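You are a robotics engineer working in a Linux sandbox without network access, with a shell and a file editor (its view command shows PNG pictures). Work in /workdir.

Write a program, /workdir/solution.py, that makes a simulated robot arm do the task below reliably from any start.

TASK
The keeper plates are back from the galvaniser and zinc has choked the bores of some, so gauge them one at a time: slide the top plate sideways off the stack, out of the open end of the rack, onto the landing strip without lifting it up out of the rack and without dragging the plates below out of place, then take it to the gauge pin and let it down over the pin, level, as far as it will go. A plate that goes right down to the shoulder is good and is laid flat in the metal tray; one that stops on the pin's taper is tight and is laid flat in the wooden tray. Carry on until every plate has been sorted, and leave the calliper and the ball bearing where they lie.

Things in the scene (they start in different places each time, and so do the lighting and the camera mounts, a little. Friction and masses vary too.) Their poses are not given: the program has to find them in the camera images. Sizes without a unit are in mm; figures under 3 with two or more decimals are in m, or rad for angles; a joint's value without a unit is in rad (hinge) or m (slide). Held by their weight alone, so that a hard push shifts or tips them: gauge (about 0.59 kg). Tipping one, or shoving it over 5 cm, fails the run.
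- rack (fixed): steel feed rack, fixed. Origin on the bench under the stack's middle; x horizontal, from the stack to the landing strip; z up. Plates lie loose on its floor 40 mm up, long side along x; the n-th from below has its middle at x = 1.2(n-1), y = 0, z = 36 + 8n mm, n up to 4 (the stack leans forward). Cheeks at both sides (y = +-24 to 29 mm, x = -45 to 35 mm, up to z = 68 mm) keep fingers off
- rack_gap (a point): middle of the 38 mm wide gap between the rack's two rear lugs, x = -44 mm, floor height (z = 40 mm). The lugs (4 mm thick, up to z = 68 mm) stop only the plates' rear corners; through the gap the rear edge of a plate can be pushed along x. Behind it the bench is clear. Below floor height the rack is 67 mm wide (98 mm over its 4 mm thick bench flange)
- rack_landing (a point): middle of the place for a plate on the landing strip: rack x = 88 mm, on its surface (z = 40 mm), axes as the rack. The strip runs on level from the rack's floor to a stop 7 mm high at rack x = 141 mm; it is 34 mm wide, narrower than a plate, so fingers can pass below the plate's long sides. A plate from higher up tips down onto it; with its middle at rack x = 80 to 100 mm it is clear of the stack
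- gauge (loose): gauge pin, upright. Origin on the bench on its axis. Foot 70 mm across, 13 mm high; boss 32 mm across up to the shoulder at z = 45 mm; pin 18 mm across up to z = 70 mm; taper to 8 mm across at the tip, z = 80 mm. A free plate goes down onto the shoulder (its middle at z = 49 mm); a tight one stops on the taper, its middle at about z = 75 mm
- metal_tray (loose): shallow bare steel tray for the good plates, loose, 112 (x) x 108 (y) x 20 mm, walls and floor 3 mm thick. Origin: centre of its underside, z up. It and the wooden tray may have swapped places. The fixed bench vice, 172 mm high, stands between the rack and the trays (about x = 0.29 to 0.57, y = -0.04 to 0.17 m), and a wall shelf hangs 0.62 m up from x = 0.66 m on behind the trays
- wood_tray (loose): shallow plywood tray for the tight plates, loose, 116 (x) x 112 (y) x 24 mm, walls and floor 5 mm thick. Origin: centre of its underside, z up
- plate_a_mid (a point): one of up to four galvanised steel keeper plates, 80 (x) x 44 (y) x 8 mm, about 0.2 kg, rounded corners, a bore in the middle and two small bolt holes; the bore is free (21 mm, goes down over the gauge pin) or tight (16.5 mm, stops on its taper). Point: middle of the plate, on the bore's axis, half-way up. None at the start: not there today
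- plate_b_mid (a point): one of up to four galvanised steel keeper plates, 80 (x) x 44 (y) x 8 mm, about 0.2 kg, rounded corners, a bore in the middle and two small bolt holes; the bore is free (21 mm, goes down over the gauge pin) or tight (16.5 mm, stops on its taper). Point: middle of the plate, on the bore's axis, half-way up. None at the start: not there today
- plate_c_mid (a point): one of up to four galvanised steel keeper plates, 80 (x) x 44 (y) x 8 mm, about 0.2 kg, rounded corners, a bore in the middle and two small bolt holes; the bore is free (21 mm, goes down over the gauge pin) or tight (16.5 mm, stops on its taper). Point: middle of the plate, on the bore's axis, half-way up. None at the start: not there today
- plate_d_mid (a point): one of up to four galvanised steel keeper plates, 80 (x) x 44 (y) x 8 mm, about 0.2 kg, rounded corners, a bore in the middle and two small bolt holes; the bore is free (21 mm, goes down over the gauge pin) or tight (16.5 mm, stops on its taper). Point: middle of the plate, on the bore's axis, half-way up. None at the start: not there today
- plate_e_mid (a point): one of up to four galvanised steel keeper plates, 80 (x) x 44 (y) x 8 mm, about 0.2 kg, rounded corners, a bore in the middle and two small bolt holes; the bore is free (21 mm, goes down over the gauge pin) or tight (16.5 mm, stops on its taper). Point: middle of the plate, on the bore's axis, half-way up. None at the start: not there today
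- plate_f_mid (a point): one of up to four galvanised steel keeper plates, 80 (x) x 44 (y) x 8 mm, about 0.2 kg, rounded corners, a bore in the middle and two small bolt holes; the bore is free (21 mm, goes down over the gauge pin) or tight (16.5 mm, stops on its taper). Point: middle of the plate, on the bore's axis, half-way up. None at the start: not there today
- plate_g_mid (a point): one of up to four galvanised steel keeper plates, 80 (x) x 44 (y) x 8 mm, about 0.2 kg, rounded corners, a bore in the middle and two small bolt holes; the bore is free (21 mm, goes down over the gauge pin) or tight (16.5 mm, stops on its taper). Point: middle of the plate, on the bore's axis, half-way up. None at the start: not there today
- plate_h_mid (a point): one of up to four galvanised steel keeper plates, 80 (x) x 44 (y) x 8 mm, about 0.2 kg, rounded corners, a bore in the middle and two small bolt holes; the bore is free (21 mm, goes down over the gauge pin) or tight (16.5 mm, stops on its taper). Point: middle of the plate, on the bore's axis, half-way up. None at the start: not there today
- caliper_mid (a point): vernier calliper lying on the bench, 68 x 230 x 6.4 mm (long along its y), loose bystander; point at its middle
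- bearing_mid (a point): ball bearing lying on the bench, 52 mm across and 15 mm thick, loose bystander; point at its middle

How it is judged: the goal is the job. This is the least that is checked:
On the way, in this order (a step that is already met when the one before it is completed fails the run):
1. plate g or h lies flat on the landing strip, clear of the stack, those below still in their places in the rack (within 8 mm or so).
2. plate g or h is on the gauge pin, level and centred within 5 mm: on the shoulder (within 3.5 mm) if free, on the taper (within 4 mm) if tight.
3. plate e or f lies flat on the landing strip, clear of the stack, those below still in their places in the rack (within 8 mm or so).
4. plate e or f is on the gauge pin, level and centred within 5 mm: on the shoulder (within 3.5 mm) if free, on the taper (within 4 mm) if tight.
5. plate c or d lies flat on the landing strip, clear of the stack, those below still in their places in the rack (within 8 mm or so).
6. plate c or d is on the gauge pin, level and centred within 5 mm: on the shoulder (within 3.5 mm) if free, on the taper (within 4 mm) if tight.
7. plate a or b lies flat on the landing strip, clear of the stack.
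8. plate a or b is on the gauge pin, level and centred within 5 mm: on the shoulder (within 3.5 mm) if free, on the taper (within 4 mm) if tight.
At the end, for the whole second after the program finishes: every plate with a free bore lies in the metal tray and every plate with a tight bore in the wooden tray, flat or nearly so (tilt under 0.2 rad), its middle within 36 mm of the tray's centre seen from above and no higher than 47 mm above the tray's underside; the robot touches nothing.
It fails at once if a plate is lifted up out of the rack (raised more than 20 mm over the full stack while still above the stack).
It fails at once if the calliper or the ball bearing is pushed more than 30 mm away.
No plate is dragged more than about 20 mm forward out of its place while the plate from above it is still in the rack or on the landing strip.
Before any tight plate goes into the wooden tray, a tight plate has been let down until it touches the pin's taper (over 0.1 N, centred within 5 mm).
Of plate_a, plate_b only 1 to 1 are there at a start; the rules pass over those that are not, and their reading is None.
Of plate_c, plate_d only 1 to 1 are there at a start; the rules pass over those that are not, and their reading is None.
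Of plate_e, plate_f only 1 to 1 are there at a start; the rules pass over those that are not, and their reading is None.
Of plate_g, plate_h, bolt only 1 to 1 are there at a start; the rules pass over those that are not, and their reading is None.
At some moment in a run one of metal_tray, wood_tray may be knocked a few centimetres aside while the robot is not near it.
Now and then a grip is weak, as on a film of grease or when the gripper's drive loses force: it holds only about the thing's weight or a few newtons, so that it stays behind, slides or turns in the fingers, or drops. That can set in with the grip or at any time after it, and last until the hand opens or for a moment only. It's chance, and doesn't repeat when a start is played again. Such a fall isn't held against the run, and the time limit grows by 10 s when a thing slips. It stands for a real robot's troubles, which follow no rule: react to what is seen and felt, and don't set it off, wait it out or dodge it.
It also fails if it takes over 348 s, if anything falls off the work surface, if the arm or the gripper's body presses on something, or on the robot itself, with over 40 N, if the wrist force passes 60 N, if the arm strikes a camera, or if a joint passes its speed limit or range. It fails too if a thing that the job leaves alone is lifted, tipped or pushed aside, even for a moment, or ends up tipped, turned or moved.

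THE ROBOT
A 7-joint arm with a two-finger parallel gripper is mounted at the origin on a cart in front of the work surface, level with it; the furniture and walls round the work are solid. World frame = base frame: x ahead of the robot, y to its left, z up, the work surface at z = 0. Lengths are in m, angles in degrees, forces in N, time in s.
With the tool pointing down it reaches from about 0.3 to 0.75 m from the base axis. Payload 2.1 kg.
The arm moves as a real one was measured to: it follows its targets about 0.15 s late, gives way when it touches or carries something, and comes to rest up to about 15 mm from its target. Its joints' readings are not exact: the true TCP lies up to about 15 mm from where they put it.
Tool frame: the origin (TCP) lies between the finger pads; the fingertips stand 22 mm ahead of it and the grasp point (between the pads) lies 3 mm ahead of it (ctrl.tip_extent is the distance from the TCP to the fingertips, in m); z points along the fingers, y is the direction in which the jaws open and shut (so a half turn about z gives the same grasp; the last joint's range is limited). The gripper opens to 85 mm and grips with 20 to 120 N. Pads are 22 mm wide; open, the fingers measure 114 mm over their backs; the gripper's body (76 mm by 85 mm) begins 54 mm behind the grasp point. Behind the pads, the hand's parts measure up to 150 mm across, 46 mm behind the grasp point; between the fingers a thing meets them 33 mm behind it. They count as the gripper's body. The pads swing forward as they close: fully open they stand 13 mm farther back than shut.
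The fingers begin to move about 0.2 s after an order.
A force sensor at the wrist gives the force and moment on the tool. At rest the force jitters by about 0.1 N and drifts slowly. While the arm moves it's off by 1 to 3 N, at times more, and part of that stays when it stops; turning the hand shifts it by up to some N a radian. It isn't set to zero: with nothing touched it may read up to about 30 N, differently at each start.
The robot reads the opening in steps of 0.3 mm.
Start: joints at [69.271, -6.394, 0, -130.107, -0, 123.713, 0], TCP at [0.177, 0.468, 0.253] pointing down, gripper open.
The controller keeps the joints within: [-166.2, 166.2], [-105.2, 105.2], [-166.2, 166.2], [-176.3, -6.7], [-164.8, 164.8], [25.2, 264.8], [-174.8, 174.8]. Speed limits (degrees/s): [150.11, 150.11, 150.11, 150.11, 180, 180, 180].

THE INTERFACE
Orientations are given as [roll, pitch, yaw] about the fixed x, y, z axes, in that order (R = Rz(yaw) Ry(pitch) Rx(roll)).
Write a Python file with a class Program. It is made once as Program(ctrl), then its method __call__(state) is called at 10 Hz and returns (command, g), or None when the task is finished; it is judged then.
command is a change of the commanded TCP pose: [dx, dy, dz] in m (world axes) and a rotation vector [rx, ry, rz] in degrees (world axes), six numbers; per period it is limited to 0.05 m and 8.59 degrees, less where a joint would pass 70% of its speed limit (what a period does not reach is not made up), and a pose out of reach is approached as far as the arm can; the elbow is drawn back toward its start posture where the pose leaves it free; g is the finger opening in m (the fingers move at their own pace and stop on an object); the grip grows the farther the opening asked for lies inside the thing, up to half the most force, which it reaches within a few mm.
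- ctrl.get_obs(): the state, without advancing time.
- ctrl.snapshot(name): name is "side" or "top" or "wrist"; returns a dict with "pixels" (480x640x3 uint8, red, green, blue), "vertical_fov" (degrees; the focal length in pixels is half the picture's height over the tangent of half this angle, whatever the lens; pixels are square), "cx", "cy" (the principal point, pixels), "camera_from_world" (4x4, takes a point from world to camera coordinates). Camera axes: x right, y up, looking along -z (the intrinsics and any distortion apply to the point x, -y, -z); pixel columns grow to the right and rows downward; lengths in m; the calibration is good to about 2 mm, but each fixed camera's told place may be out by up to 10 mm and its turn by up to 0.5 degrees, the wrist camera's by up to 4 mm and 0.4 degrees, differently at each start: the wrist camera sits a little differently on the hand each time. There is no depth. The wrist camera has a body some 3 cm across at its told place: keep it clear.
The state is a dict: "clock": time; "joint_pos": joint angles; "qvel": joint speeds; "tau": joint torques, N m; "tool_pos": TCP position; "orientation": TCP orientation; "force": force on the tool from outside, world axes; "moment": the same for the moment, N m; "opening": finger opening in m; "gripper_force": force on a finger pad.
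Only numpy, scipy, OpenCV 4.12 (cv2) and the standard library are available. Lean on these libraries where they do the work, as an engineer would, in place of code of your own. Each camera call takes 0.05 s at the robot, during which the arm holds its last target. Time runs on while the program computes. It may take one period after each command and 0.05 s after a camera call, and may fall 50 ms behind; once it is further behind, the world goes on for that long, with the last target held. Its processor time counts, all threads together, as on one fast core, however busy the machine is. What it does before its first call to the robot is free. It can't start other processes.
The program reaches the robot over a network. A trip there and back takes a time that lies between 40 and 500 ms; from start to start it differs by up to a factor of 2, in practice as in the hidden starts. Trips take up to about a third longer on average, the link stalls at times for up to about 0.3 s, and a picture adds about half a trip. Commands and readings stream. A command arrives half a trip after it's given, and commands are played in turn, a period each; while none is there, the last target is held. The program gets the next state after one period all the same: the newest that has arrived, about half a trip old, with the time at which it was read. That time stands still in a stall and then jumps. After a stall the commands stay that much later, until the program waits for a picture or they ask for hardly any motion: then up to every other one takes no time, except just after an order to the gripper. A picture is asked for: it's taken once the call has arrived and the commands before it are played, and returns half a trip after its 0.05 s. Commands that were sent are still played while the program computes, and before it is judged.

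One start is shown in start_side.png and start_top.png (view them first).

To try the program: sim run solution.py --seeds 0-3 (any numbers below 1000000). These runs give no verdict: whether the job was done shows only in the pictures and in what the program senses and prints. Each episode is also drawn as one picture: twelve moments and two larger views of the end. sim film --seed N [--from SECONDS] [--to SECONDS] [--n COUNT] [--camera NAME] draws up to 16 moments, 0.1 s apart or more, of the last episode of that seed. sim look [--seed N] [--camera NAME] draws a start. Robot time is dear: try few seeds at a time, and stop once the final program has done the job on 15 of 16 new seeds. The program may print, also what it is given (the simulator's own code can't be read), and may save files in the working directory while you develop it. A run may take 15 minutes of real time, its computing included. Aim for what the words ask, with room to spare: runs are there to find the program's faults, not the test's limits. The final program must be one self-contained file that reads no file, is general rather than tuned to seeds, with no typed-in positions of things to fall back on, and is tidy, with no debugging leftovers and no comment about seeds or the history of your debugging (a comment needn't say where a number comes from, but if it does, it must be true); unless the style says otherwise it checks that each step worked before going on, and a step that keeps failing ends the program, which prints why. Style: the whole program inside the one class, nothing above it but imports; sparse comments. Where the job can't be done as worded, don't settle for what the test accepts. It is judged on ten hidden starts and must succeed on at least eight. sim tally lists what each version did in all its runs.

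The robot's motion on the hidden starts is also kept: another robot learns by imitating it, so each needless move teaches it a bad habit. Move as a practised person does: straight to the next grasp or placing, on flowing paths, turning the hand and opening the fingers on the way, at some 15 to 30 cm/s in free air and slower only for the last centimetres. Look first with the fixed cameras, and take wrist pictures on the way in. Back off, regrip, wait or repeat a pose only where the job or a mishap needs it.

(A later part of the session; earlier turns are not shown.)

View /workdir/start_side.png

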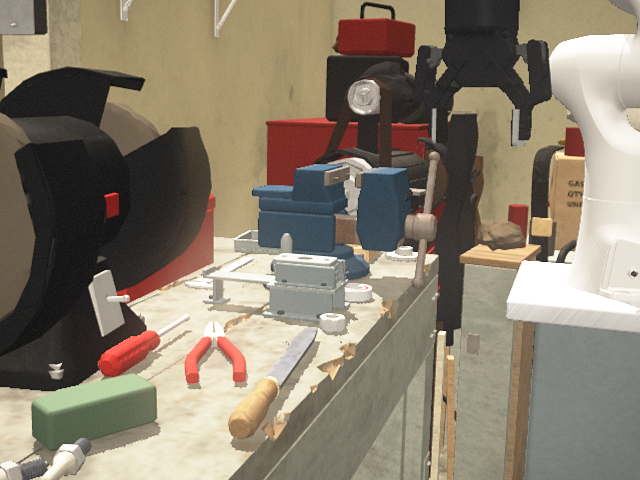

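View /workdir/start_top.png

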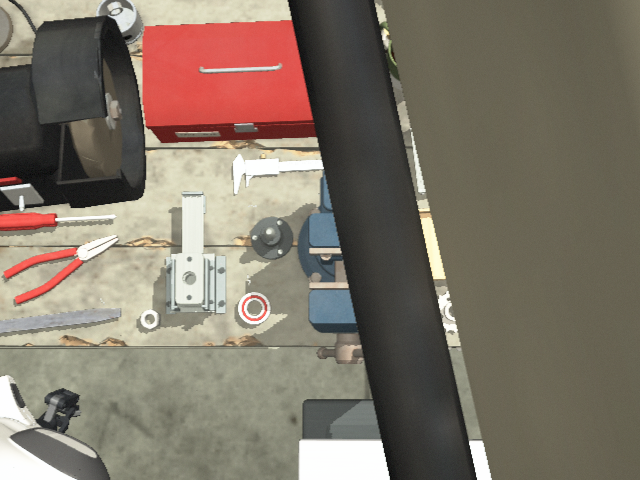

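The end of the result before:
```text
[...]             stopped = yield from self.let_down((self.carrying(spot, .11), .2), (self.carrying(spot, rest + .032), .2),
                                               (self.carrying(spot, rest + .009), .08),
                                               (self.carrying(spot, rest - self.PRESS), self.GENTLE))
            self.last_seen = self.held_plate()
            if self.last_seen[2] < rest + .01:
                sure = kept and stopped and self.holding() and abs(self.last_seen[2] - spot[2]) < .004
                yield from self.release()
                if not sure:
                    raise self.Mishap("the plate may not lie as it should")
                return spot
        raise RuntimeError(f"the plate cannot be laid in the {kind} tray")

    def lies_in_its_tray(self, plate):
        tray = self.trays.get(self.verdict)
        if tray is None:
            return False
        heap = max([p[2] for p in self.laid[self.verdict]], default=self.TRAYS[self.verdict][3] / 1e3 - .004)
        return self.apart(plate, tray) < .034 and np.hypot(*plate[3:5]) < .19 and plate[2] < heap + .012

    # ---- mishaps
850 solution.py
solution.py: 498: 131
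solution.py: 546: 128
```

```bash
cd /workdir && cat -n solution.py | sed -n 1,440p
```

```bash
cd /workdir && cat -n solution.py | sed -n 440,900p
```

```text
     1	from itertools import combinations
     2	from types import SimpleNamespace
     3	
     4	import cv2
     5	import numpy as np
     6	from scipy.optimize import brentq
     7	from scipy.spatial.transform import Rotation
     8	
     9	
    10	class Program:
    11	    """Pushes the plates off the stack, gauges them on the pin and lays them in the trays.
    12	
    13	    Poses are [x, y, z, roll, pitch, yaw] in m and rad; outlines are drawn in mm.
    14	    """
    15	
    16	    class Mishap(RuntimeError):
    17	        """Something went wrong that another try may put right."""
    18	
    19	    DT = 0.1
    20	    LINKS = [(0, .333, 0), (0, 0, -90), (0, .316, 90), (.0825, 0, 90),
    21	             (-.0825, .384, -90), (0, 0, 90), (.088, .2584, 90)]
    22	    START = np.radians([69.271, -6.394, 0, -130.107, 0, 123.713, 0])
    23	    DOWN = np.diag([1., -1, -1, 1])
    24	
    25	    # How the arm follows its target: springs and dampers at joints and tool, dry friction, sag.
    26	    JOINT_SPRING = np.array([110, 51.6, 85, 50.6, 36.1, 25.6, 13.1])
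    27	    JOINT_DAMPER = np.array([5.4, 8.6, 5.4, 6.7, 3.1, 1.8, 1.4])
    28	    TOOL_SPRING = np.array([270, 272, 600, 1, 3.5, 9.8])
    29	    TOOL_DAMPER = np.array([9, 13, 20, 1.2, 1.5, 1.2])
    30	    FRICTION = np.array([.77, 1.14, .64, .89, .78, .88, .48])
    31	    SAG = np.array([.07, 1.71, .02, -.65, -.12, .1, -.08])
    32	    JOINT_INERTIA, TOOL_MASS, ELBOW_GAIN = .11, 3.4, .07
    33	
    34	    FAST, BRISK, SLOW, GENTLE = .25, .14, .05, .025
    35	    OPEN, WIDE = .085, .062
    36	    WIDTH, LENGTH, PLATE_WEIGHT = .044, .08, 2.2
    37	    STRIP, TAPER, SHOULDER = .044, .0745, .049  # heights of a plate's middle
    38	    PRESS = .007
    39	    VICE_Y, OVER_VICE = (-.04, .17), .218
    40	    # The fixed vice's jaws, anvil and foot as keep-out boxes: low corner, high corner, height.
    41	    VICE = [((.33, .017), (.497, .137), .172), ((.497, .035), (.572, .115), .14), ((.405, -.008), (.535, .154), .035)]
    42	    # Middles of the bench areas that are searched on either side of the vice.
    43	    NEAR_SIDE, FAR_SIDE = np.array([[.47, .31, 0, 0, 0, 0], [.52, -.1, 0, 0, 0, 0]])
    44	    # Length and width over the rim, height, floor thickness, yellower (1) or greyer (-1) than the bench.
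    45	    TRAYS = {"metal": (119, 115, 20, 3, -1), "wood": (116, 112, 24, 5, 1)}
    46	    BRIGHTNESS, YELLOWNESS = 0, 1
    47	
    48	    def __init__(self, ctrl):
    49	        self.ctrl = ctrl
    50	        self.state = self.q = self.mount = self.idle_force = None
    51	        self.opening, self.span = self.OPEN, self.WIDTH
    52	        self.target = self.kinematics(self.START)[0]
    53	        self.slide, self.last_dq, self.elbow = np.zeros(7), np.zeros(7), 0.0
    54	        # Estimated from the wrist pictures: joint offsets (7), camera mount (6), rack x, y, yaw.
    55	        self.calib = np.zeros(16)
    56	        self.calib_info = self.information([.008, .006, .008, .006, .025, .008, .008]
    57	                                           + [.0025] * 3 + [.003] * 3 + [.05, .05, .2])
    58	        self.gauge = self.held = self.verdict = self.last_seen = None
    59	        self.trays = {}
    60	        self.stacked = 0
    61	        self.strained = set()
    62	        self.laid = {kind: [] for kind in self.TRAYS}
    63	        self.job = self.run()
    64	
    65	    def __call__(self, state):
    66	        self.state = state
    67	        try:
    68	            return next(self.job, None)
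    69	        except RuntimeError as why:
    70	            print("Stopped:", why)
    71	            return None
    72	
    73	    # ---- geometry
    74	
    75	    @staticmethod
    76	    def matrix(pose):
    77	        T = np.eye(4)
    78	        T[:3, :3] = Rotation.from_euler("xyz", pose[3:6]).as_matrix()
    79	        T[:3, 3] = pose[:3]
    80	        return T
    81	
    82	    @staticmethod
    83	    def pose(T):
    84	        return np.r_[T[:3, 3], Rotation.from_matrix(T[:3, :3]).as_euler("xyz")]
    85	
    86	    @staticmethod
    87	    def twist(to, start):
    88	        return np.r_[to[:3, 3] - start[:3, 3], Rotation.from_matrix(to[:3, :3] @ start[:3, :3].T).as_rotvec()]
    89	
    90	    @staticmethod
    91	    def apart(a, b):
    92	        return np.linalg.norm((a - b)[:2])
    93	
    94	    @staticmethod
    95	    def information(sigmas):
    96	        return np.diag(np.asarray(sigmas, float) ** -2)
    97	
    98	    @staticmethod
    99	    def beside(pose, x=0.0, y=0.0, z=0.0, turn=0.0):
   100	        """The level pose at height z that lies x, y from the given one along its own axes."""
   101	        c, s = np.cos(pose[5]), np.sin(pose[5])
   102	        return np.array([pose[0] + c * x - s * y, pose[1] + s * x + c * y, z, 0, 0, pose[5] + turn])
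   103	
   104	    @staticmethod
   105	    def tip(opening):
   106	        """How far the fingertips stand ahead of the TCP; the pads swing on a 57.5 mm link."""
   107	        return np.sqrt(.0575 ** 2 - (opening / 2 - .0057) ** 2) - .0352
   108	
   109	    def within(self, frame, points):
   110	        return (points - frame[:3]) @ self.matrix(frame)[:3, :3]
   111	
   112	    def kinematics(self, q):
   113	        T, frames = np.eye(4), []
   114	        for (a, d, twist), c, s in zip(self.LINKS, np.cos(q), np.sin(q)):
   115	            ca, sa = (1, 0) if twist == 0 else (0, np.sign(twist))
   116	            T = T @ [[c, -s, 0, a], [s * ca, c * ca, -sa, -d * sa], [s * sa, c * sa, ca, d * ca], [0, 0, 0, 1]]
   117	            frames.append(T[:3, 2:])
   118	        axes, origins = np.transpose(frames, (2, 0, 1))
   119	        return T, np.vstack([np.cross(axes, T[:3, 3] - origins).T, axes.T])
   120	
   121	    def hand(self, q):
   122	        """True pose of the hand at the given joint readings; zero angles point it down."""
   123	        return self.pose(self.kinematics(q + self.calib[:7])[0] @ self.DOWN)
   124	
   125	    def planned(self):
   126	        return self.hand(self.q)
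   127	
   128	    def measured(self):
   129	        return self.hand(np.radians(self.state["joint_pos"]))
   130	
   131	    def rack(self, calib=None):
   132	        x, y, yaw = (self.calib if calib is None else calib)[13:]
   133	        return np.array([x, y, 0, 0, 0, yaw])
   134	
   135	    # ---- motion
   136	
   137	    def step(self, goal):
   138	        """One command: the goal plus the lead that overcomes friction, damping and sag."""
   139	        T, J = self.kinematics(self.q + self.calib[:7])
   140	        motion = np.linalg.pinv(J) @ self.twist(self.matrix(goal) @ self.DOWN, T)
   141	        swivel = np.linalg.svd(J)[2][-1]
   142	        swivel *= np.sign(swivel[2])
   143	        give = np.linalg.inv(np.diag(self.JOINT_SPRING) + J.T * self.TOOL_SPRING @ J)
   144	        damper = (np.diag(self.JOINT_DAMPER) + J.T * self.TOOL_DAMPER @ J) / self.DT
   145	        inertia = (self.JOINT_INERTIA * np.eye(7) + self.TOOL_MASS * J[:3].T @ J[:3]) / self.DT ** 2
   146	        load = J[2] * self.PLATE_WEIGHT * (self.held is not None)
   147	
   148	        def follow(amount):
   149	            dq = motion + amount * swivel
   150	            pace = (dq + self.last_dq) / 2
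   151	            slide = np.clip(self.slide + np.clip(pace / 4e-4, -1.2, 1.2), -1, 1)
   152	            torque = self.FRICTION * slide + damper @ pace + inertia @ (dq - self.last_dq) + load
   153	            return dq, slide, give @ (torque - self.SAG)
   154	
   155	        self.elbow -= self.ELBOW_GAIN * swivel[2] * (self.q[2] + swivel[2] * self.elbow)
   156	        amount = brentq(lambda a: swivel @ follow(a)[2] + a - self.elbow, -1, 1, xtol=1e-6)
   157	        self.last_dq, self.slide, lead = follow(amount)
   158	        command = self.twist(self.kinematics(self.q + lead)[0], self.target)
   159	        self.elbow -= amount
   160	        self.q = self.q + self.last_dq
   161	        command *= min(1, .045 / (np.linalg.norm(command[:3]) + 1e-9), .14 / (np.linalg.norm(command[3:]) + 1e-9))
   162	        self.target[:3, 3] += command[:3]
   163	        self.target[:3, :3] = Rotation.from_rotvec(command[3:]).as_matrix() @ self.target[:3, :3]
   164	        return np.r_[command[:3], np.degrees(command[3:])], self.opening
   165	
   166	    def move(self, *legs, blend=.5, until=None):
   167	        """Flow through legs of (pose, speed[, opening from there on]), braking early if until() or on a mishap."""
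   168	        poses, times, orders = [self.planned()], [0.0], []
   169	        for goal, speed, *opening in legs:
   170	            change = goal - poses[-1]
   171	            orders += [(times[-1] + blend / 2, g) for g in opening]
   172	            times.append(times[-1] + max(np.linalg.norm(change[:3]) / speed, np.linalg.norm(change[3:]) / 1.1, 1e-3))
   173	            poses.append(goal)
   174	        delays, weights = np.linspace(0, blend, 21), np.hanning(23)[1:-1] / np.hanning(23).sum()
   175	        t, end, trouble = 0.0, times[-1], None
   176	        while t < end + blend - .3 * self.DT:
   177	            trouble = trouble or self.trouble(t > 1)
   178	            if trouble or until and until():
   179	                end = min(end, t)
   180	            t += self.DT
   181	            while orders and orders[0][0] <= min(t, end + blend / 2):
   182	                self.opening = orders.pop(0)[1]
   183	            moments = np.minimum(t - delays, end)
   184	            yield self.step(np.array([weights @ np.interp(moments, times, p) for p in np.transpose(poses)]))
   185	        if trouble:
   186	            raise self.Mishap(trouble)
   187	
   188	    def trouble(self, feel):
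   189	        if self.held is not None:
   190	            if not self.holding():
   191	                self.held = None
   192	                return "the plate slipped out of the fingers"
   193	            self.last_seen = self.measured()
   194	        if not feel or np.linalg.norm(self.state["force"] - self.idle_force) < 16:
   195	            self.strained.clear()
   196	        else:
   197	            self.strained.add(self.state["clock"])
   198	        return "the hand ran into something" if len(self.strained) > 1 else None
   199	
   200	    def route(self, goal):
   201	        """Legs to a pose in free air: straight up from where the hand is, and over the vice if it is in the way."""
   202	        here, (low, high) = self.planned(), self.VICE_Y
   203	        crossing = min(here[1], goal[1]) < high and max(here[1], goal[1]) > low
   204	        rise = self.OVER_VICE if crossing else min(goal[2], .112)
   205	        legs = [(np.r_[here[:2], z, here[3:]], speed)
   206	                for z, speed in ((min(here[2] + .025, rise), .1), (rise, self.FAST)) if z > here[2] + .005]
   207	        for part in sorted((np.array([low, high + .03]) - here[1]) / (goal[1] - here[1] + 1e-9)):
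   208	            if crossing and .15 < part < 1:
   209	                legs.append((self.beside(here + part * (goal - here), z=self.OVER_VICE), self.FAST))
   210	        return legs + [(goal, self.FAST)]
   211	
   212	    def wait(self, done, limit):
   213	        goal = self.planned()
   214	        for _ in range(round(limit / self.DT)):
   215	            if done():
   216	                return True
   217	            yield self.step(goal)
   218	        return done()
   219	
   220	    def let_down(self, *legs):
   221	        """Follow legs that end a little below where the plate should come to rest; True if it is stopped."""
   222	        track = []
   223	
   224	        def feel():
   225	            track.append((self.state["clock"], self.measured()[2], self.state["force"][2]))
   226	            times, heights, forces = np.transpose(track)
   227	            aloft = forces[heights > heights.max() - .004][-4:]
   228	            earlier = heights[times < times[-1] - .15]
   229	            return SimpleNamespace(support=forces[-2:].min() - np.median(aloft), lag=heights[-1] - self.planned()[2],
   230	                                   still=len(earlier) > 0 and earlier[-1] - heights[-1] < .0006)
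   231	
   232	        def at_rest():
   233	            now = feel()
   234	            return now.still and (now.support > 2.5 or now.lag < .002)
   235	
   236	        yield from self.move(*legs, until=lambda: feel().support > 8)
   237	        yield from self.wait(at_rest, 2.5)
   238	        now = feel()
   239	        return now.lag > .003 or now.support > 5
   240	
   241	    def release(self):
   242	        self.held, self.opening = None, self.clear_of(self.span)
   243	        eased = self.planned()
   244	        eased[2] = self.measured()[2]
   245	        yield from self.move((eased, self.SLOW), blend=.2)
   246	        if not (yield from self.wait(lambda: self.state["opening"] > self.opening - .003, 3)):
   247	            raise RuntimeError("the fingers do not open")
   248	
   249	    def clear_of(self, span):
   250	        return min(span + .009, self.OPEN)
   251	
   252	    def holding(self):
   253	        return -.005 < self.state["opening"] - self.span < .004
   254	
   255	    def firm(self):
   256	        return self.holding() and self.state["gripper_force"] > 15
   257	
   258	    # ---- outlines: rows of point, tangent, sign of the contrast to the left, image channel
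   259	
   260	    @staticmethod
   261	    def line(a, b, sign=0, channel=0, step=3):
   262	        a, b = np.array(a, float), np.array(b, float)
   263	        length = np.linalg.norm(b - a)
   264	        n = max(2, int(length / step))
   265	        points = a + np.outer((np.arange(n) + .5) / n, b - a)
   266	        return np.c_[points / 1e3, np.tile([*(b - a) / length, sign, channel], (n, 1))]
   267	
   268	    @staticmethod
   269	    def ring(x, y, z, radius, sign, channel=0, n=16):
   270	        angles = np.arange(n) * 2 * np.pi / n
   271	        c, s = np.cos(angles), np.sin(angles)
   272	        points = np.c_[x + radius * c, y + radius * s, np.full(n, z)]
   273	        return np.c_[points / 1e3, -s, c, np.tile([0, sign, channel], (n, 1))]
   274	
   275	    def pad_outline(self, opening):
   276	        z, y = self.tip(opening) * 1e3, opening * 500 + .15
   277	        return np.vstack([edge for s in (1, -1) for edge in (
   278	            self.line((-11, s * (y + 1), z - 3.8), (-11, s * (y + 5.5), z - 3.8), step=.6),
   279	            self.line((-11, s * (y + 1.37), z - 2), (-11, s * (y + 1.37), z - 34), -s),
   280	            self.line((-11, s * (y + 6.54), z - 15), (-11, s * (y + 6.54), z - 34), s),
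   281	            self.line((-9, s * y, z), (9, s * y, z), s, step=2),
   282	            self.line((11, s * y, z - 2), (11, s * y, z - 24), s, step=2))])
   283	
   284	    def plate_outline(self, x=0.0, z=0.0, eye=(0, 0)):
   285	        """A plate with its middle at x, z, seen from the given point; the first 40 rows are its bolt holes."""
   286	        holes = [self.ring(x + s * 30, 0, z + 4, 4, -1, n=20) for s in (-1, 1)]
   287	        sides = [self.line((x - 28, s * 21.8, h), (x + 28, s * 21.8, h), step=4)
   288	                 for s in (-1, 1) for h in [z - 3.5 if s * eye[1] > .022 else z + 4]]
   289	        ends = [self.line((x + s * 39.7, -14, h), (x + s * 39.7, 14, h), step=5)
   290	                for s in (-1, 1) for h in [z - 3.5 if s * eye[0] > .04 else z + 4]]
   291	        return np.vstack(holes + sides + ends)
   292	
   293	    def rack_outline(self):
   294	        sides = [edge for s in (1, -1) for edge in (
   295	            self.line((65, s * 16.6, 40), (139, s * 16.6, 40)),
   296	            self.line((-46, s * 48.3, 4), (35, s * 48.3, 4), step=4),
   297	            self.ring(-32.3, s * 43, 6.3, 5, -1, n=10),
   298	            self.ring(21.7, s * 43, 6.3, 5, -1, n=10))]
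   299	        return np.vstack(sides + [self.line((141, -15, 40), (141, 15, 40), 1),
   300	                                  self.line((141, -15, 47), (141, 15, 47), -1),
   301	                                  self.line((-47.9, -30, 40), (-47.9, 30, 40))])
   302	
   303	    def stack_outline(self, count):
   304	        return np.vstack([self.plate_outline(1.2 * (count - 1), 36 + 8 * count), self.rack_outline()])
   305	
   306	    def gauge_outline(self, towards):
   307	        """The gauge as seen from the given horizontal direction."""
   308	        foot = self.ring(0, 0, 12, 34.8, -1, self.YELLOWNESS, 48)
   309	        foot[foot[:, :2] @ towards > 0, 2] = .001
   310	        pin = self.ring(0, 0, 45, 9, 1, n=20)
   311	        x, y = 9 * towards[::-1] * [1, -1] / np.linalg.norm(towards)
   312	        return np.vstack([foot, foot * [1, 1, 1, 1, 1, 1, 1, 0], pin[pin[:, :2] @ towards > 0]]
   313	                         + [self.line((s * x, s * y, 47), (s * x, s * y, 69)) for s in (1, -1)
   314	                            if np.linalg.norm(towards) > .2])
   315	
   316	    def tray_outline(self, kind, eye):
   317	        length, width, height, _, sign = self.TRAYS[kind]
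   318	        corners = np.array([(1, -1), (1, 1), (-1, 1), (-1, -1)]) * [length / 2, width / 2]
   319	        edges = []
   320	        for a, b in zip(corners, np.roll(corners, -1, 0)):
   321	            z = 0 if (eye * 1e3 - a) @ (a + b) > 0 else height
   322	            edges.append(self.line((*a, z), (*b, z), sign, self.YELLOWNESS, 4))
   323	            edges.append(self.line((*np.sign(a) * [53, 51], height), (*np.sign(b) * [53, 51], height), step=8))
   324	        return np.vstack(edges)
   325	
   326	    # ---- vision
   327	
   328	    def look(self, camera):
   329	        shot = self.ctrl.snapshot(camera)
   330	        self.state = self.ctrl.get_obs()
   331	        self.idle_force = np.array(self.state["force"])
   332	        rgb = cv2.GaussianBlur(shot["pixels"].astype(np.float32), (0, 0), .7)
   333	        warm, blue = (rgb[..., 0] + rgb[..., 1]) / 2, rgb[..., 2]
   334	        grey = cv2.cvtColor(rgb, cv2.COLOR_RGB2GRAY)
   335	        yellowness = (warm - blue) / (warm + blue + 10)
   336	        yellowness = np.where(yellowness < -.15, .1, yellowness)  # the blue vice counts as bench
   337	        # Each layer: the slope that makes a clear edge there, and the slopes along x and y.
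   338	        layers = [np.dstack([clear, cv2.Sobel(image, -1, 1, 0, scale=1 / 8), cv2.Sobel(image, -1, 0, 1, scale=1 / 8)])
   339	                  for image, clear in ((grey, .06 * (grey + 20)), (yellowness, .008 + .4 / (grey + 5)))]
   340	        view = SimpleNamespace(layers=layers, told=np.array(shot["camera_from_world"]),
   341	                               focal=len(grey) / 2 / np.tan(np.radians(shot["vertical_fov"]) / 2),
   342	                               centre=np.array([shot["cx"], shot["cy"]]), q=None)
   343	        if camera == "wrist":
   344	            view.q = np.radians(self.state["joint_pos"])
   345	            T, J = self.kinematics(view.q)
   346	            if self.mount is None:
   347	                self.mount = view.told @ T
   348	            view.q += np.linalg.pinv(J) @ self.twist(np.linalg.inv(view.told) @ self.mount, T)
   349	        return view
   350	
   351	    def camera_from_hand(self, calib):
   352	        return self.mount @ self.matrix(calib[7:13])
   353	
   354	    def camera_from_world(self, view, calib=None):
   355	        if view.q is None:
   356	            return view.told
   357	        calib = self.calib if calib is None else calib
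   358	        return self.camera_from_hand(calib) @ np.linalg.inv(self.kinematics(view.q + calib[:7])[0])
   359	
   360	    def eye(self, view):
   361	        return np.linalg.inv(self.camera_from_world(view))[:3, 3]
   362	
   363	    @staticmethod
   364	    def project(view, T, points):
   365	        p = points @ T[:3, :3].T + T[:3, 3]
   366	        return view.centre + view.focal * p[:, :2] / p[:, 2:] * [-1, 1]
   367	
   368	    def match(self, view, T, outline, reach):
   369	        """For each outline point, the nearest fitting image edge along its normal."""
   370	        uv = self.project(view, T, outline[:, :3])
   371	        along = self.project(view, T, outline[:, :3] + 1e-4 * outline[:, 3:6]) - uv
   372	        along /= np.linalg.norm(along, axis=1, keepdims=True)
   373	        normal = along[:, ::-1] * [1, -1]
   374	        offsets = np.arange(-reach - .5, reach + .6, .5)
   375	        grid = (uv[:, None] + offsets[:, None] * normal[:, None]).astype(np.float32)
   376	        samples = np.where(outline[:, 7, None, None] == self.BRIGHTNESS,
   377	                           *[cv2.remap(layer, grid, None, cv2.INTER_LINEAR) for layer in view.layers])
   378	        slope = (samples[..., 1:] * normal[:, None]).sum(2)
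   379	        slope = np.where(outline[:, 6:7] == 0, abs(slope), slope * outline[:, 6:7])
   380	        skew = abs((samples[..., 1:] * along[:, None]).sum(2))[:, 1:-1]
   381	        before, peak, after = slope[:, :-2], slope[:, 1:-1], slope[:, 2:]
   382	        strength = np.minimum(peak / (samples[:, 1:-1, 0] + 1e-6), 1)
   383	        is_edge = (peak >= before) & (peak > after) & (skew < .45 * peak) & (strength > .2)
   384	        score = is_edge * strength * np.exp(-(offsets[1:-1] / reach) ** 2)
   385	        best = np.arange(len(uv)), score.argmax(1)
   386	        found = score[best] > 0
   387	        shift = offsets[1:-1][best[1]] + .25 * (after - before)[best] / np.maximum((2 * peak - before - after)[best], 1e-9)
   388	        return found, (uv + shift[:, None] * normal)[found], normal[found]
   389	
   390	    def fit(self, view, outline, place, guess, info, reaches=(6, 3, 2)):
   391	        """Draw the outline, put before the camera by place(x), onto the image edges."""
   392	        x = np.array(guess, float)
   393	        for reach in reaches:
   394	            found, edges, normals = self.match(view, place(x), outline, reach)
   395	
   396	            def errors(x):
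   397	                return ((self.project(view, place(x), outline[found, :3]) - edges) * normals).sum(1)
   398	
   399	            error = errors(x)
   400	            J = np.transpose([(errors(x + d) - error) / 1e-5 for d in 1e-5 * np.eye(len(x))])
   401	            change = np.zeros(len(x))
   402	            for _ in range(6):
   403	                weighted = J.T / (1 + ((error + J @ change) / (.25 * reach)) ** 2)
   404	                change = -np.linalg.solve(weighted @ J + info, weighted @ error + info @ (x - guess))
   405	            x += change
   406	        hits = np.zeros(len(outline), bool)
   407	        hits[found] = abs(errors(x)) < np.where(outline[found, 7] == self.BRIGHTNESS, 1, 1.6)
   408	        return SimpleNamespace(x=x, hits=hits, info=info + weighted @ J)
   409	
   410	    def search(self, view, outline, around, span, turns, cell):
   411	        """Best match of the outline within span of a level pose, in the picture laid flat."""
   412	        eye, height = self.eye(view), around[2] + outline[:, 2].mean()
   413	        half = int(np.hypot(*outline[:, :2].T).max() * 1.15 / cell) + 10
   414	        xs, ys = (around[i] + cell * np.arange(-n, n + 1)
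   415	                  for i, n in enumerate(half + (np.broadcast_to(span, 2) / cell).astype(int)))
   416	        grid = np.stack([*np.meshgrid(xs, ys), np.full((len(ys), len(xs)), height)], -1)
   417	        uv = self.project(view, self.camera_from_world(view), grid.reshape(-1, 3)).reshape(len(ys), len(xs), 2)
   418	        fields = {}
   419	        for channel in np.unique(outline[:, 7]).astype(int):
   420	            clear, du, dv = cv2.split(cv2.remap(view.layers[channel], uv.astype(np.float32), None, cv2.INTER_LINEAR))
   421	            slope = sum(d * (np.gradient(uv[..., i], axis=1) + 1j * np.gradient(uv[..., i], axis=0))
   422	                        for i, d in enumerate((du, dv)))
   423	            unit, size = slope / (abs(slope) + 1e-9), np.hypot(du, dv)
   424	            signed = unit * size / (size + .6 * clear + 1e-6)
   425	            field = np.dstack([signed.real, signed.imag, (signed * unit).real, (signed * unit).imag])
   426	            fields[channel] = cv2.GaussianBlur(field.astype(np.float32), (0, 0), .6)
   427	
   428	        def flat(points):
   429	            return (eye + (points - eye) * (height - eye[2]) / (points[:, 2:] - eye[2]) - around[:3])[:, :2] / cell
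   430	
   431	        best = (-np.inf, None)
   432	        for turn in turns:
   433	            R = Rotation.from_euler("z", around[5] + turn).as_matrix()
   434	            points = outline[:, :3] @ R.T + around[:3]
   435	            normal = 1j * ((flat(points + 1e-4 * outline[:, 3:6] @ R.T) - flat(points)) @ [1, 1j])
   436	            normal /= abs(normal)
   437	            signed, either = normal * outline[:, 6], normal ** 2 * (outline[:, 6] == 0)
   438	            cells = np.clip(np.round(flat(points)).astype(int) + half, 0, 2 * half)
   439	            stamps = np.zeros((2, 2 * half + 1, 2 * half + 1, 4), np.float32)
   440	            np.add.at(stamps, (outline[:, 7].astype(int), cells[:, 1], cells[:, 0]),
```

```text
   440	            np.add.at(stamps, (outline[:, 7].astype(int), cells[:, 1], cells[:, 0]),
   441	                      np.c_[signed.real, signed.imag, either.real, either.imag])
   442	            scores = sum(cv2.matchTemplate(field, stamps[c], cv2.TM_CCORR) for c, field in fields.items())
   443	            _, score, _, (i, j) = cv2.minMaxLoc(scores)
   444	            if score > best[0]:
   445	                best = score, np.array([xs[i + half], ys[j + half], around[2], 0, 0, around[5] + turn])
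   446	        return best[1]
   447	
   448	    def locate(self, view, outline, guess, sigmas, reaches=(6, 3, 2)):
   449	        camera = self.camera_from_world(view)
   450	        return self.fit(view, outline, lambda x: camera @ self.matrix(x), guess, self.information(sigmas), reaches)
   451	
   452	    def fit_rack(self, view, outline, reaches):
   453	        return self.fit(view, outline, lambda c: self.camera_from_world(view, c) @ self.matrix(self.rack(c)),
   454	                        self.calib, self.calib_info, reaches)
   455	
   456	    def calibrate_mount(self, view):
   457	        outline = self.pad_outline(self.state["opening"])
   458	        rough = self.fit(view, outline[outline[:, 6] != 0], self.camera_from_hand, self.calib, self.calib_info, (20, 10, 5))
   459	        fine = self.fit(view, outline, self.camera_from_hand, rough.x, self.calib_info, (3, 2, 2))
   460	        if fine.hits.mean() < .6:
   461	            raise RuntimeError("the finger pads are not seen in the wrist picture")
   462	        self.calib, self.calib_info = fine.x, fine.info
   463	
   464	    def find_gauge(self, view, around, span):
   465	        around, cell = self.beside(around, turn=-around[5]), .001 if view.q is not None else .0015
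   466	        for span in (span, .006):
   467	            towards = self.eye(view) - around[:3]
   468	            outline = self.gauge_outline(towards[:2] / towards[2])
   469	            around = self.search(view, outline, around, span, [0], cell)
   470	        fit = self.locate(view, outline, around, [.01, .01, .001, 1e-4, 1e-4, 1e-4], (4, 2, 2))
   471	        return self.beside(fit.x) if fit.hits.mean() > .35 else None
   472	
   473	    def find_tray(self, view, kind, expected, span, needed=.45):
   474	        around = expected
   475	        for span, turns in ((span, np.arange(-24, 25, 6)), (.008, (-3, 0, 3))):
   476	            outline = self.tray_outline(kind, np.linalg.solve(self.matrix(around), [*self.eye(view), 1])[:2])
   477	            around = self.search(view, outline, around, span, np.radians(turns), .002)
   478	        fit = self.locate(view, outline, around, [.01, .01, .003, 1e-4, 1e-4, .1], (5, 3, 3))
   479	        needed += .1 * (self.apart(fit.x, expected) > .012)
   480	        return self.beside(fit.x) if fit.hits.mean() > needed else None
   481	
   482	    @staticmethod
   483	    def holes_seen(fit):
   484	        return fit.hits[:40].reshape(2, 20).mean(1)
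   485	
   486	    def find_plate(self, view, around, span, turns):
   487	        outline = self.plate_outline()
   488	        guess = self.search(view, outline, around, span, np.radians(turns), .001)
   489	        return self.locate(view, outline, guess, (.01, .01, .002, .01, .01, .2))
   490	
   491	    @staticmethod
   492	    def dark_spots(view):
   493	        clear, du, dv = cv2.split(view.layers[0])
   494	        scale, (y, x) = np.hypot(du, dv) + .6 * clear, np.mgrid[-16:17, -16:17]
   495	        r, scores = np.hypot(x, y) + 1e-9, []
   496	        for radius in (4.5, 6, 7.5, 9.5, 12):
   497	            band = np.exp(-(r - radius) ** 2 / 2)
   498	            scores.append(sum(cv2.filter2D(slope / scale, -1, band * axis / r / band.sum()) for slope, axis in ((du, x), (dv, y))))
   499	        score = np.max(scores, 0)
   500	        rows, columns = np.nonzero((score == cv2.dilate(score, np.ones((9, 9)))) & (score > .25))
   501	        return np.c_[columns, rows][np.argsort(-score[rows, columns])[:40]]
   502	
   503	    def fit_loose(self, view, guess):
   504	        """Fit a plate lying anywhere: level, unless a tilt suits the picture clearly better."""
   505	        outline = self.plate_outline(eye=np.linalg.solve(self.matrix(guess), [*self.eye(view), 1]))
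   506	        holes = self.locate(view, outline[:40], self.beside(guess, z=guess[2]), (.02, .02, .03, 1e-4, 1e-4, .1), (8, 4, 2))
   507	        level = self.locate(view, outline, holes.x, (.0002, .0002, .0002, 1e-4, 1e-4, .01), (2,))
   508	        tilted = self.locate(view, outline, holes.x, (.02, .02, .03, .2, .2, .1), (8, 5, 3, 2, 2))
   509	        leans = level.hits.mean() < min(.7, tilted.hits.mean() - .1) and np.hypot(*tilted.x[3:5]) > .12
   510	        return tilted if leans else level
   511	
   512	    def find_loose_plate(self, view):
   513	        """A plate that is neither in the stack nor sorted, from pairs of dark spots that could be its bolt holes."""
   514	        pixels, camera, eye = self.dark_spots(view), self.camera_from_world(view), self.eye(view)
   515	        rays = np.c_[(pixels - view.centre) / view.focal * [1, -1], -np.ones(len(pixels))] @ camera[:3, :3]
   516	        rays /= -rays[:, 2:]
   517	        holes, fits, plates = self.plate_outline()[:40], [], []
   518	        for a, b in combinations(rays, 2):
   519	            depth = .06 / np.linalg.norm(a - b)
   520	            guess = np.r_[eye + depth * (a + b) / 2 - [0, 0, .004], 0, 0, np.arctan2(*(a - b)[1::-1])]
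   521	            if -.08 < guess[2] < .2 and self.match(view, camera @ self.matrix(guess), holes, 2.5)[0].mean() > .6:
   522	                fits.append(self.fit_loose(view, guess))
   523	        for fit in sorted(fits, key=lambda fit: -fit.hits.mean()):
   524	            in_stack = self.stacked and self.apart(fit.x, self.rack()) < .025
   525	            if (fit.hits.mean() > .6 and self.holes_seen(fit).min() > .45 and fit.x[2] > -.006 and not in_stack
   526	                    and all(self.apart(fit.x, other) > .012 for other in plates)):
   527	                plates.append(fit.x)
   528	        for known in self.laid["metal"] + self.laid["wood"]:
   529	            alike = [plate for plate in plates if self.apart(plate, known) < .045 and plate[2] < known[2] + .004]
   530	            same = min(alike, key=lambda plate: self.apart(plate, known), default=None)
   531	            plates = [plate for plate in plates if plate is not same]
   532	        return plates[0] if plates else None
   533	
   534	    def check_hold(self, view):
   535	        """Measure where the plate sits in the fingers; returns whether it is still where it was."""
   536	        if self.trouble(False):
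   537	            raise self.Mishap("the plate slipped out of the fingers")
   538	        camera, outline = self.camera_from_hand(self.calib) @ self.DOWN, self.plate_outline()[:68]
   539	
   540	        def fit(guess, pitch):
   541	            return self.fit(view, outline, lambda x: camera @ self.matrix(x), guess,
   542	                            self.information([.005, .001, .005, .005, pitch, .01]), (10, 5, 2, 2))
   543	
   544	        best = fit(self.held, .008)
   545	        if self.holes_seen(best).min() < .45 or best.hits.mean() < .6:
   546	            guesses = [np.array([0, 0, z, 0, pitch, 0]) for z in np.arange(-.02, .02, .006) for pitch in np.arange(-.6, .7, .2)]
   547	            best = max([best] + [fit(guess, .1) for guess in guesses], key=lambda f: f.hits.sum() - 5 * (f is not best))
   548	        if self.holes_seen(best).max() < .5 or best.hits.mean() < .4:
   549	            raise self.Mishap("the plate is not seen in the fingers")
   550	        change, self.held = best.x - self.held, best.x
   551	        return abs(change[0]) < .005 and abs(change[2]) < .0035 and abs(change[4]) < .1
   552	
   553	    def bore_looks_tight(self, view, plate):
   554	        T = self.camera_from_world(view) @ self.matrix(plate)
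   555	        tight, free = (self.match(view, T, self.ring(0, 0, 4, radius, 0, n=40), 2)[0].sum() for radius in (8.25, 10.5))
   556	        return free < tight + 8
   557	
   558	    # ---- the job
   559	
   560	    def run(self):
   561	        self.q = np.radians(self.state["joint_pos"])
   562	        yield from self.survey()
   563	        while self.stacked:
   564	            plate, view = yield from self.slide_off()
   565	            yield from self.sort(plate, view)
   566	            print(f"Plate {self.stacked + 1} lies in the {self.verdict} tray")
   567	        yield from self.move(*self.route(self.beside(self.planned(), z=.12)))
   568	
   569	    def find_trays(self, view, needed):
   570	        return {kind: self.find_tray(view, kind, self.FAR_SIDE, (.16, .07), needed) for kind in self.TRAYS}
   571	
   572	    def survey(self):
   573	        """Find things from above, then measure the rack and count the plates from close by."""
   574	        view, outline = self.look("top"), self.stack_outline(4)
   575	        rack = self.search(view, outline, self.NEAR_SIDE, .15, np.radians(np.arange(-28, 29, 4)), .0015)
   576	        rack = self.search(view, outline, rack, .01, np.radians([-2, 0, 2]), .0015)
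   577	        self.gauge, self.trays = self.find_gauge(view, self.NEAR_SIDE, .15), self.find_trays(view, .5)
   578	        if self.gauge is None:
   579	            raise RuntimeError("the gauge is not seen from above")
   580	        self.calibrate_mount(self.look("wrist"))
   581	
   582	        for ahead in (-.02, .01, .04):
   583	            yield from self.move((self.beside(rack, ahead, z=.155), self.FAST), blend=.6)
   584	            view = self.look("wrist")
   585	            self.calib[13:] = self.search(view, outline, rack, .03, np.radians([-3, 0, 3]), .001)[[0, 1, 5]]
   586	            fits = {count: self.fit_rack(view, self.stack_outline(count), (8, 5, 3, 2)) for count in (3, 4)}
   587	            self.stacked = max(fits, key=lambda count: fits[count].hits.sum())
   588	            fit = fits[self.stacked]
   589	            if fit.hits.mean() > .5 and self.holes_seen(fit).min() > .45:
   590	                break
   591	        else:
   592	            raise RuntimeError("the rack is not seen in the wrist picture")
   593	        self.calib, self.calib_info = fit.x, fit.info
   594	        for thing in (self.gauge, *self.trays.values()):
   595	            if thing is not None:
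   596	                thing[:2] += self.rack()[:2] - rack[:2]
   597	
   598	    def slide_off(self):
   599	        """Push the top plate from behind with the shut fingers; returns its pose on the strip and the picture."""
   600	        rack = self.rack()
   601	        height = self.STRIP + .008 * (self.stacked - 1) - .0012 + self.tip(0)
   602	        # The picture afterwards is to show the gauge too.
   603	        ahead = np.clip(self.within(rack, self.gauge[:3])[0] - .03, .084, .115)
   604	        for _ in range(3):
   605	            *legs, (behind, speed) = self.route(self.beside(rack, -.061, z=.125))
   606	            try:
   607	                yield from self.move(*legs, (behind, speed if len(legs) > 2 else .09, 0.0),
   608	                                     (self.beside(rack, -.061, z=height + .014), self.BRISK),
   609	                                     (self.beside(rack, -.061, z=height), self.SLOW),
   610	                                     (self.beside(rack, -.044, z=height), .04),
   611	                                     (self.beside(rack, .041, z=height), .07),
   612	                                     (self.beside(rack, .046, z=height + .016), .1),
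   613	                                     (self.beside(rack, ahead, z=.108), .11, self.WIDE))
   614	            except self.Mishap as why:
   615	                print(f"Pushing again: {why}")
   616	                yield from self.move((self.beside(self.measured(), -.01, z=.125), .1))
   617	                continue
   618	            view = self.look("wrist")
   619	            landed = self.find_plate(view, self.beside(rack, .088, z=self.STRIP), (.025, .015), range(-12, 13, 4))
   620	            if self.holes_seen(landed).min() > .45 and abs(landed.x[2] - self.STRIP) < .004:
   621	                self.stacked -= 1
   622	                self.check_stack(view)
   623	                return self.beside(landed.x, z=self.STRIP), view
   624	            print("Pushing again: no plate lies flat on the landing strip")
   625	        raise RuntimeError("the top plate does not come off the stack")
   626	
   627	    def check_stack(self, view):
   628	        if self.stacked:
   629	            place = self.beside(self.rack(), .0012 * (self.stacked - 1), z=self.STRIP + .008 * (self.stacked - 1))
   630	            top = self.find_plate(view, place, (.016, .004), (0,))
   631	            if self.holes_seen(top)[1] > .7 and abs(top.x[2] - place[2]) < .003 and self.apart(top.x, place) > .012:
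   632	                raise RuntimeError("the plate below was dragged out of its place")
   633	
   634	    def sort(self, plate, view):
   635	        self.verdict, self.last_seen = None, plate
   636	        tight, gauge = self.bore_looks_tight(view, plate), self.find_gauge(view, self.gauge, .025)
   637	        for attempt in range(7):
   638	            try:
   639	                if attempt:
   640	                    plate, gauge = (yield from self.recover()), None
   641	                    if self.lies_in_its_tray(plate):
   642	                        break
   643	                    yield from self.pick_again(plate)
   644	                else:
   645	                    yield from self.pick(plate, 0, self.WIDTH, self.BRISK)
   646	                if self.verdict is None:
   647	                    yield from self.gauge_plate(gauge, tight)
   648	                plate = yield from self.lay()
   649	                break
   650	            except self.Mishap as why:
   651	                print(f"Trying again: {why}")
   652	        else:
   653	            raise RuntimeError("the same plate keeps going wrong")
   654	        self.laid[self.verdict] = [p for p in self.laid[self.verdict] if self.apart(p, plate) > .022] + [plate]
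   655	
   656	    def carrying(self, plate, z):
   657	        """Hand pose that holds the plate level at the given place and height."""
   658	        held = np.r_[self.held[:3], 0, np.clip(self.held[4], -.4, .4), self.held[5]]
   659	        return self.pose(self.matrix(self.beside(plate, z=z)) @ np.linalg.inv(self.matrix(held)))
   660	
   661	    def held_plate(self):
   662	        return self.pose(self.matrix(self.measured()) @ self.matrix(self.held))
   663	
   664	    def grasp(self, plate, along, span):
   665	        """Hand pose for a grip across the plate's y axis, with the fingertips flush with its underside."""
   666	        underside = plate[2] - .004 - along * np.sin(plate[4]) - span / 2 * abs(np.sin(plate[3]))
   667	        return self.beside(plate, along, z=max(underside, .0005) + self.tip(span))
   668	
   669	    def pick(self, plate, along, span, speed):
   670	        grasp, self.last_seen, self.span = self.grasp(plate, along, span), plate, span
   671	        legs = [(self.beside(grasp, z=grasp[2] + .015), speed)]
   672	        if span == self.LENGTH:
   673	            # The open fingers barely clear the ends: take out the arm's remaining error first.
   674	            yield from self.move(legs.pop())
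   675	            yield from self.wait(lambda: False, .8)
   676	            grasp[:2] += (self.planned() - self.measured())[:2]
   677	        yield from self.move(*legs, (grasp, min(speed, self.SLOW)), blend=.4)
   678	        self.opening = span - .012
   679	        if not (yield from self.wait(self.firm, 2.5)):
   680	            raise self.Mishap("the fingers have no firm hold of the plate")
   681	        self.held = np.r_[self.within(self.measured(), plate[:3]) * [1, 0, 1], 0, plate[4], 0]
   682	
   683	    def gauge_plate(self, gauge, tight):
   684	        """Let the plate down over the pin; where it stops decides its tray."""
   685	        here = self.planned()
   686	        # Off the strip, away from the stack or the end stop, whichever is nearer.
   687	        aside = np.clip(.09 - self.within(self.rack(), here[:3])[0], -.005, .005)
   688	        legs = [(self.beside(here, aside, z=here[2] + .008), self.SLOW), (self.beside(here, aside, z=.114), .2)]
   689	        if gauge is None:
   690	            yield from self.move(*self.route(self.beside(self.beside(self.gauge, turn=-.4), 0, .055, .12)))
   691	            view, legs = self.look("wrist"), []
   692	            if not self.check_hold(view):
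   693	                raise self.Mishap("the plate has shifted in the fingers")
   694	            gauge = self.find_gauge(view, self.gauge, .04)
   695	            if gauge is None:
   696	                raise self.Mishap("the gauge is not seen")
   697	        self.gauge = gauge
   698	
   699	        # Turned this far, the hand's wide knuckles stay clear of the vice.
   700	        place = self.beside(gauge, turn=-1.05)
   701	        legs += [(self.carrying(place, .102), .2), (self.carrying(place, .086), self.SLOW)]
   702	        for level in (self.TAPER, self.SHOULDER) if tight else (self.SHOULDER,):
   703	            stopped = yield from self.let_down(*legs, (self.carrying(place, level + .006), .04),
   704	                                               (self.carrying(place, level - self.PRESS), self.GENTLE))
   705	            legs, kept = [], True
   706	            if not stopped or abs(self.held_plate()[2] - level) > .003:
   707	                kept = self.check_hold(self.look("wrist"))
   708	            height = self.held_plate()[2]
   709	            for kind, stop in (("wood", self.TAPER), ("metal", self.SHOULDER)):
   710	                if abs(height - stop) < .0035:
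   711	                    self.verdict = kind
   712	                    if not (kept and self.firm()):
   713	                        raise self.Mishap("the plate has shifted in the fingers")
   714	                    return
   715	        raise self.Mishap("the plate sits neither on the taper nor on the shoulder")
   716	
   717	    def spot_in_tray(self, view, kind):
   718	        """The tray's middle or, as nearly as the fingers fit in, the top of the plates that lie there."""
   719	        tray, known = self.trays[kind], self.laid[kind]
   720	        if not known:
   721	            spot = np.r_[tray[0], min(tray[1], self.VICE_Y[0] - .032), self.TRAYS[kind][3] / 1e3 - .004]
   722	        else:
   723	            top = max(range(len(known)), key=lambda i: known[i][2])
   724	            holes = self.plate_outline()[:40]
   725	            guess = self.search(view, holes, known[top], .035, [0], .001)
   726	            fit = self.locate(view, holes, guess, (.01, .01, .001, 1e-4, 1e-4, .02), (3, 2))
   727	            if self.holes_seen(fit).max() > .7:
   728	                known[top] = self.beside(fit.x, z=known[top][2])
   729	            spot = known[top][:3]
   730	        return self.beside(tray, *np.clip(self.within(tray, spot)[:2], -.01, .01), spot[2] + .008)
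   731	
   732	    def lay(self):
   733	        """Lay the plate in its tray; returns its pose."""
   734	        kind = self.verdict
   735	        for _ in range(3):
   736	            if self.trays[kind] is None:
   737	                yield from self.move(*self.route(self.beside(self.FAR_SIDE, 0, .13, self.OVER_VICE)))
   738	                self.trays = self.find_trays(self.look("wrist"), .43)
   739	            if self.trays[kind] is None:
   740	                continue
   741	            yield from self.move(*self.route(self.beside(self.trays[kind], .02, z=.165)))
   742	            view = self.look("wrist")
   743	            kept = self.check_hold(view)
   744	            self.trays[kind] = self.find_tray(view, kind, self.trays[kind], .07)
   745	            if self.trays[kind] is None:
   746	                continue
   747	            spot = self.spot_in_tray(view, kind)
   748	            # With a plate that has slid up the pads, the fingertips touch down first.
   749	            recess = max(0, self.held[2] + self.tip(self.WIDTH) - .004)
   750	            rest = spot[2] + recess
   751	            stopped = yield from self.let_down((self.carrying(spot, .11), .2), (self.carrying(spot, rest + .032), .2),
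   752	                                               (self.carrying(spot, rest + .009), .08),
   753	                                               (self.carrying(spot, rest - self.PRESS), self.GENTLE))
   754	            self.last_seen = self.held_plate()
   755	            if self.last_seen[2] < rest + .01:
   756	                sure = kept and stopped and self.holding() and abs(self.last_seen[2] - spot[2]) < .004
   757	                yield from self.release()
   758	                if not sure:
   759	                    raise self.Mishap("the plate may not lie as it should")
   760	                return spot
   761	        raise RuntimeError(f"the plate cannot be laid in the {kind} tray")
   762	
   763	    def lies_in_its_tray(self, plate):
   764	        tray = self.trays.get(self.verdict)
   765	        if tray is None:
   766	            return False
   767	        heap = max([p[2] for p in self.laid[self.verdict]], default=self.TRAYS[self.verdict][3] / 1e3 - .004)
   768	        return self.apart(plate, tray) < .034 and np.hypot(*plate[3:5]) < .19 and plate[2] < heap + .012
   769	
   770	    # ---- mishaps
   771	
   772	    def recover(self):
   773	        """Put a badly held plate back on the strip, or look for a fallen one; returns where it lies."""
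   774	        if self.held is not None and self.holding():
   775	            place = self.beside(self.rack(), .094)
   776	            yield from self.move(*self.route(self.carrying(place, .11)))
   777	            yield from self.let_down((self.carrying(place, .085), .1), (self.carrying(place, self.STRIP - self.PRESS), .035))
   778	            self.last_seen = place
   779	        yield from self.release()
   780	
   781	        here, fell = self.planned(), self.beside(self.last_seen, turn=-self.last_seen[5])
   782	        by_vice = self.VICE_Y[0] - .01 < fell[1] < self.VICE_Y[1] + .02
   783	        sides = sorted((self.NEAR_SIDE, self.FAR_SIDE), key=lambda side: self.apart(side, fell))
   784	        for vantage in (self.beside(np.r_[fell[:5], here[5]], z=self.OVER_VICE if by_vice else max(here[2], .125)),
   785	                        self.beside(fell, .04, z=.23), *(self.beside(side, .05, z=.23) for side in sides)):
   786	            yield from self.move(*self.route(vantage))
   787	            view = self.look("wrist")
   788	            plate = self.find_loose_plate(view)
   789	            if plate is not None:
   790	                break
   791	        else:
   792	            raise RuntimeError("the fallen plate is nowhere to be seen")
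   793	        for kind, tray in self.trays.items():
   794	            if tray is not None and self.apart(plate, tray) < .1:
   795	                seen = self.find_tray(view, kind, tray, .06)
   796	                self.trays[kind] = tray if seen is None else seen
   797	        return plate
   798	
   799	    def relief(self, points):
   800	        """Height of the fixtures under each point."""
   801	        x, y, _ = self.within(self.rack(), points).T
   802	        from_pin = np.linalg.norm(points[:, :2] - self.gauge[:2], axis=1)
   803	        heights = [.072 * (abs(x) < .048) * (abs(y) < .03), .04 * (abs(x) < .048) * (abs(y) < .037),
   804	                   .04 * (abs(x - .095) < .052) * (abs(y) < .018),
   805	                   .013 * (from_pin < .035), .045 * (from_pin < .017), .08 * (from_pin < .012)]
   806	        heights += [top * (points[:, :2] > low).all(1) * (points[:, :2] < high).all(1) for low, high, top in self.VICE]
   807	        for kind, tray in self.trays.items():
   808	            if tray is not None:
   809	                reach = (abs(self.within(tray, points)[:, :2]) - [.002, 0]).max(1)
   810	                heights.append(self.TRAYS[kind][2] / 1e3 * (abs(reach - .054) < .004))
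   811	        return np.max(heights, 0)
   812	
   813	    def overlap(self, plate, along, span):
   814	        """How deep the fingers, knuckles, body or camera would reach into a fixture in this grip."""
   815	        grasp, pad = self.grasp(plate, along, span), self.clear_of(span) / 2
   816	        across = [(pad, 0), (pad + .007, 0), (pad + .0145, 0), (.05 + pad / 4, .048), (.063 + pad / 4, .06)]
   817	        parts = [(x, s * y, z) for x in (-.012, 0, .012) for s in (1, -1) for y, z in across]
   818	        parts += [(.044 * np.cos(a), .044 * np.sin(a), self.tip(span) + .049) for a in np.arange(12) * np.pi / 6]
   819	        parts += [(x, y, self.tip(span) + .103) for x in (-.1, -.068) for y in (-.028, .004)]
   820	        points = np.array(parts) @ self.matrix(grasp)[:3, :3].T + grasp[:3] - [0, 0, self.tip(span)]
   821	        return max(0, (self.relief(points) - points[:, 2]).max())
   822	
   823	    def best_grip(self, plate):
   824	        """By the sides or else the ends, as near the middle as there is room for the hand."""
   825	        grips = []
   826	        for quarter, span in enumerate((self.WIDTH, self.LENGTH) * 2):
   827	            frame = self.pose(self.matrix(plate) @ self.matrix([0, 0, 0, 0, 0, quarter * np.pi / 2]))
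   828	            if abs(frame[5] - np.arctan2(plate[1], plate[0])) < 2.7 and abs(frame[5]) < 3:
   829	                shifts = (0, -.013, .013, -.026, .026) if span == self.WIDTH else (0, -.011, .011)
   830	                grips += [(frame, along, span) for along in shifts]
   831	        grip = min(grips, key=lambda g: self.overlap(*g) + .1 * (abs(g[1]) + g[2]) + .001 * abs(g[0][5]))
   832	        if self.overlap(*grip) > .012:
   833	            raise RuntimeError("the fallen plate lies where the hand cannot get at it")
   834	        return grip
   835	
   836	    def pick_again(self, plate):
   837	        for first_look in (True, False):
   838	            frame, along, span = self.best_grip(plate)
   839	            above = self.beside(frame, along, z=max(plate[2] + .06, .125))
   840	            self.opening = self.clear_of(span)
   841	            if np.linalg.norm((above - self.planned()) * [1, 1, .5, 0, 0, .05]) < .025:
   842	                break
   843	            yield from self.move(*self.route(above))
   844	            if first_look:
   845	                fit = self.fit_loose(self.look("wrist"), plate)
   846	                plate = fit.x if self.holes_seen(fit).min() > .45 and fit.hits.mean() > .6 else plate
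   847	        on_strip = self.apart(plate, self.beside(self.rack(), .09)) < .015 and plate[2] > .04
   848	        yield from self.pick(frame, along, span, .1 if on_strip else self.SLOW)
   849	        if along or span != self.WIDTH or abs(frame[4]) > .1:
   850	            raise self.Mishap("the plate needs a better hold")
```

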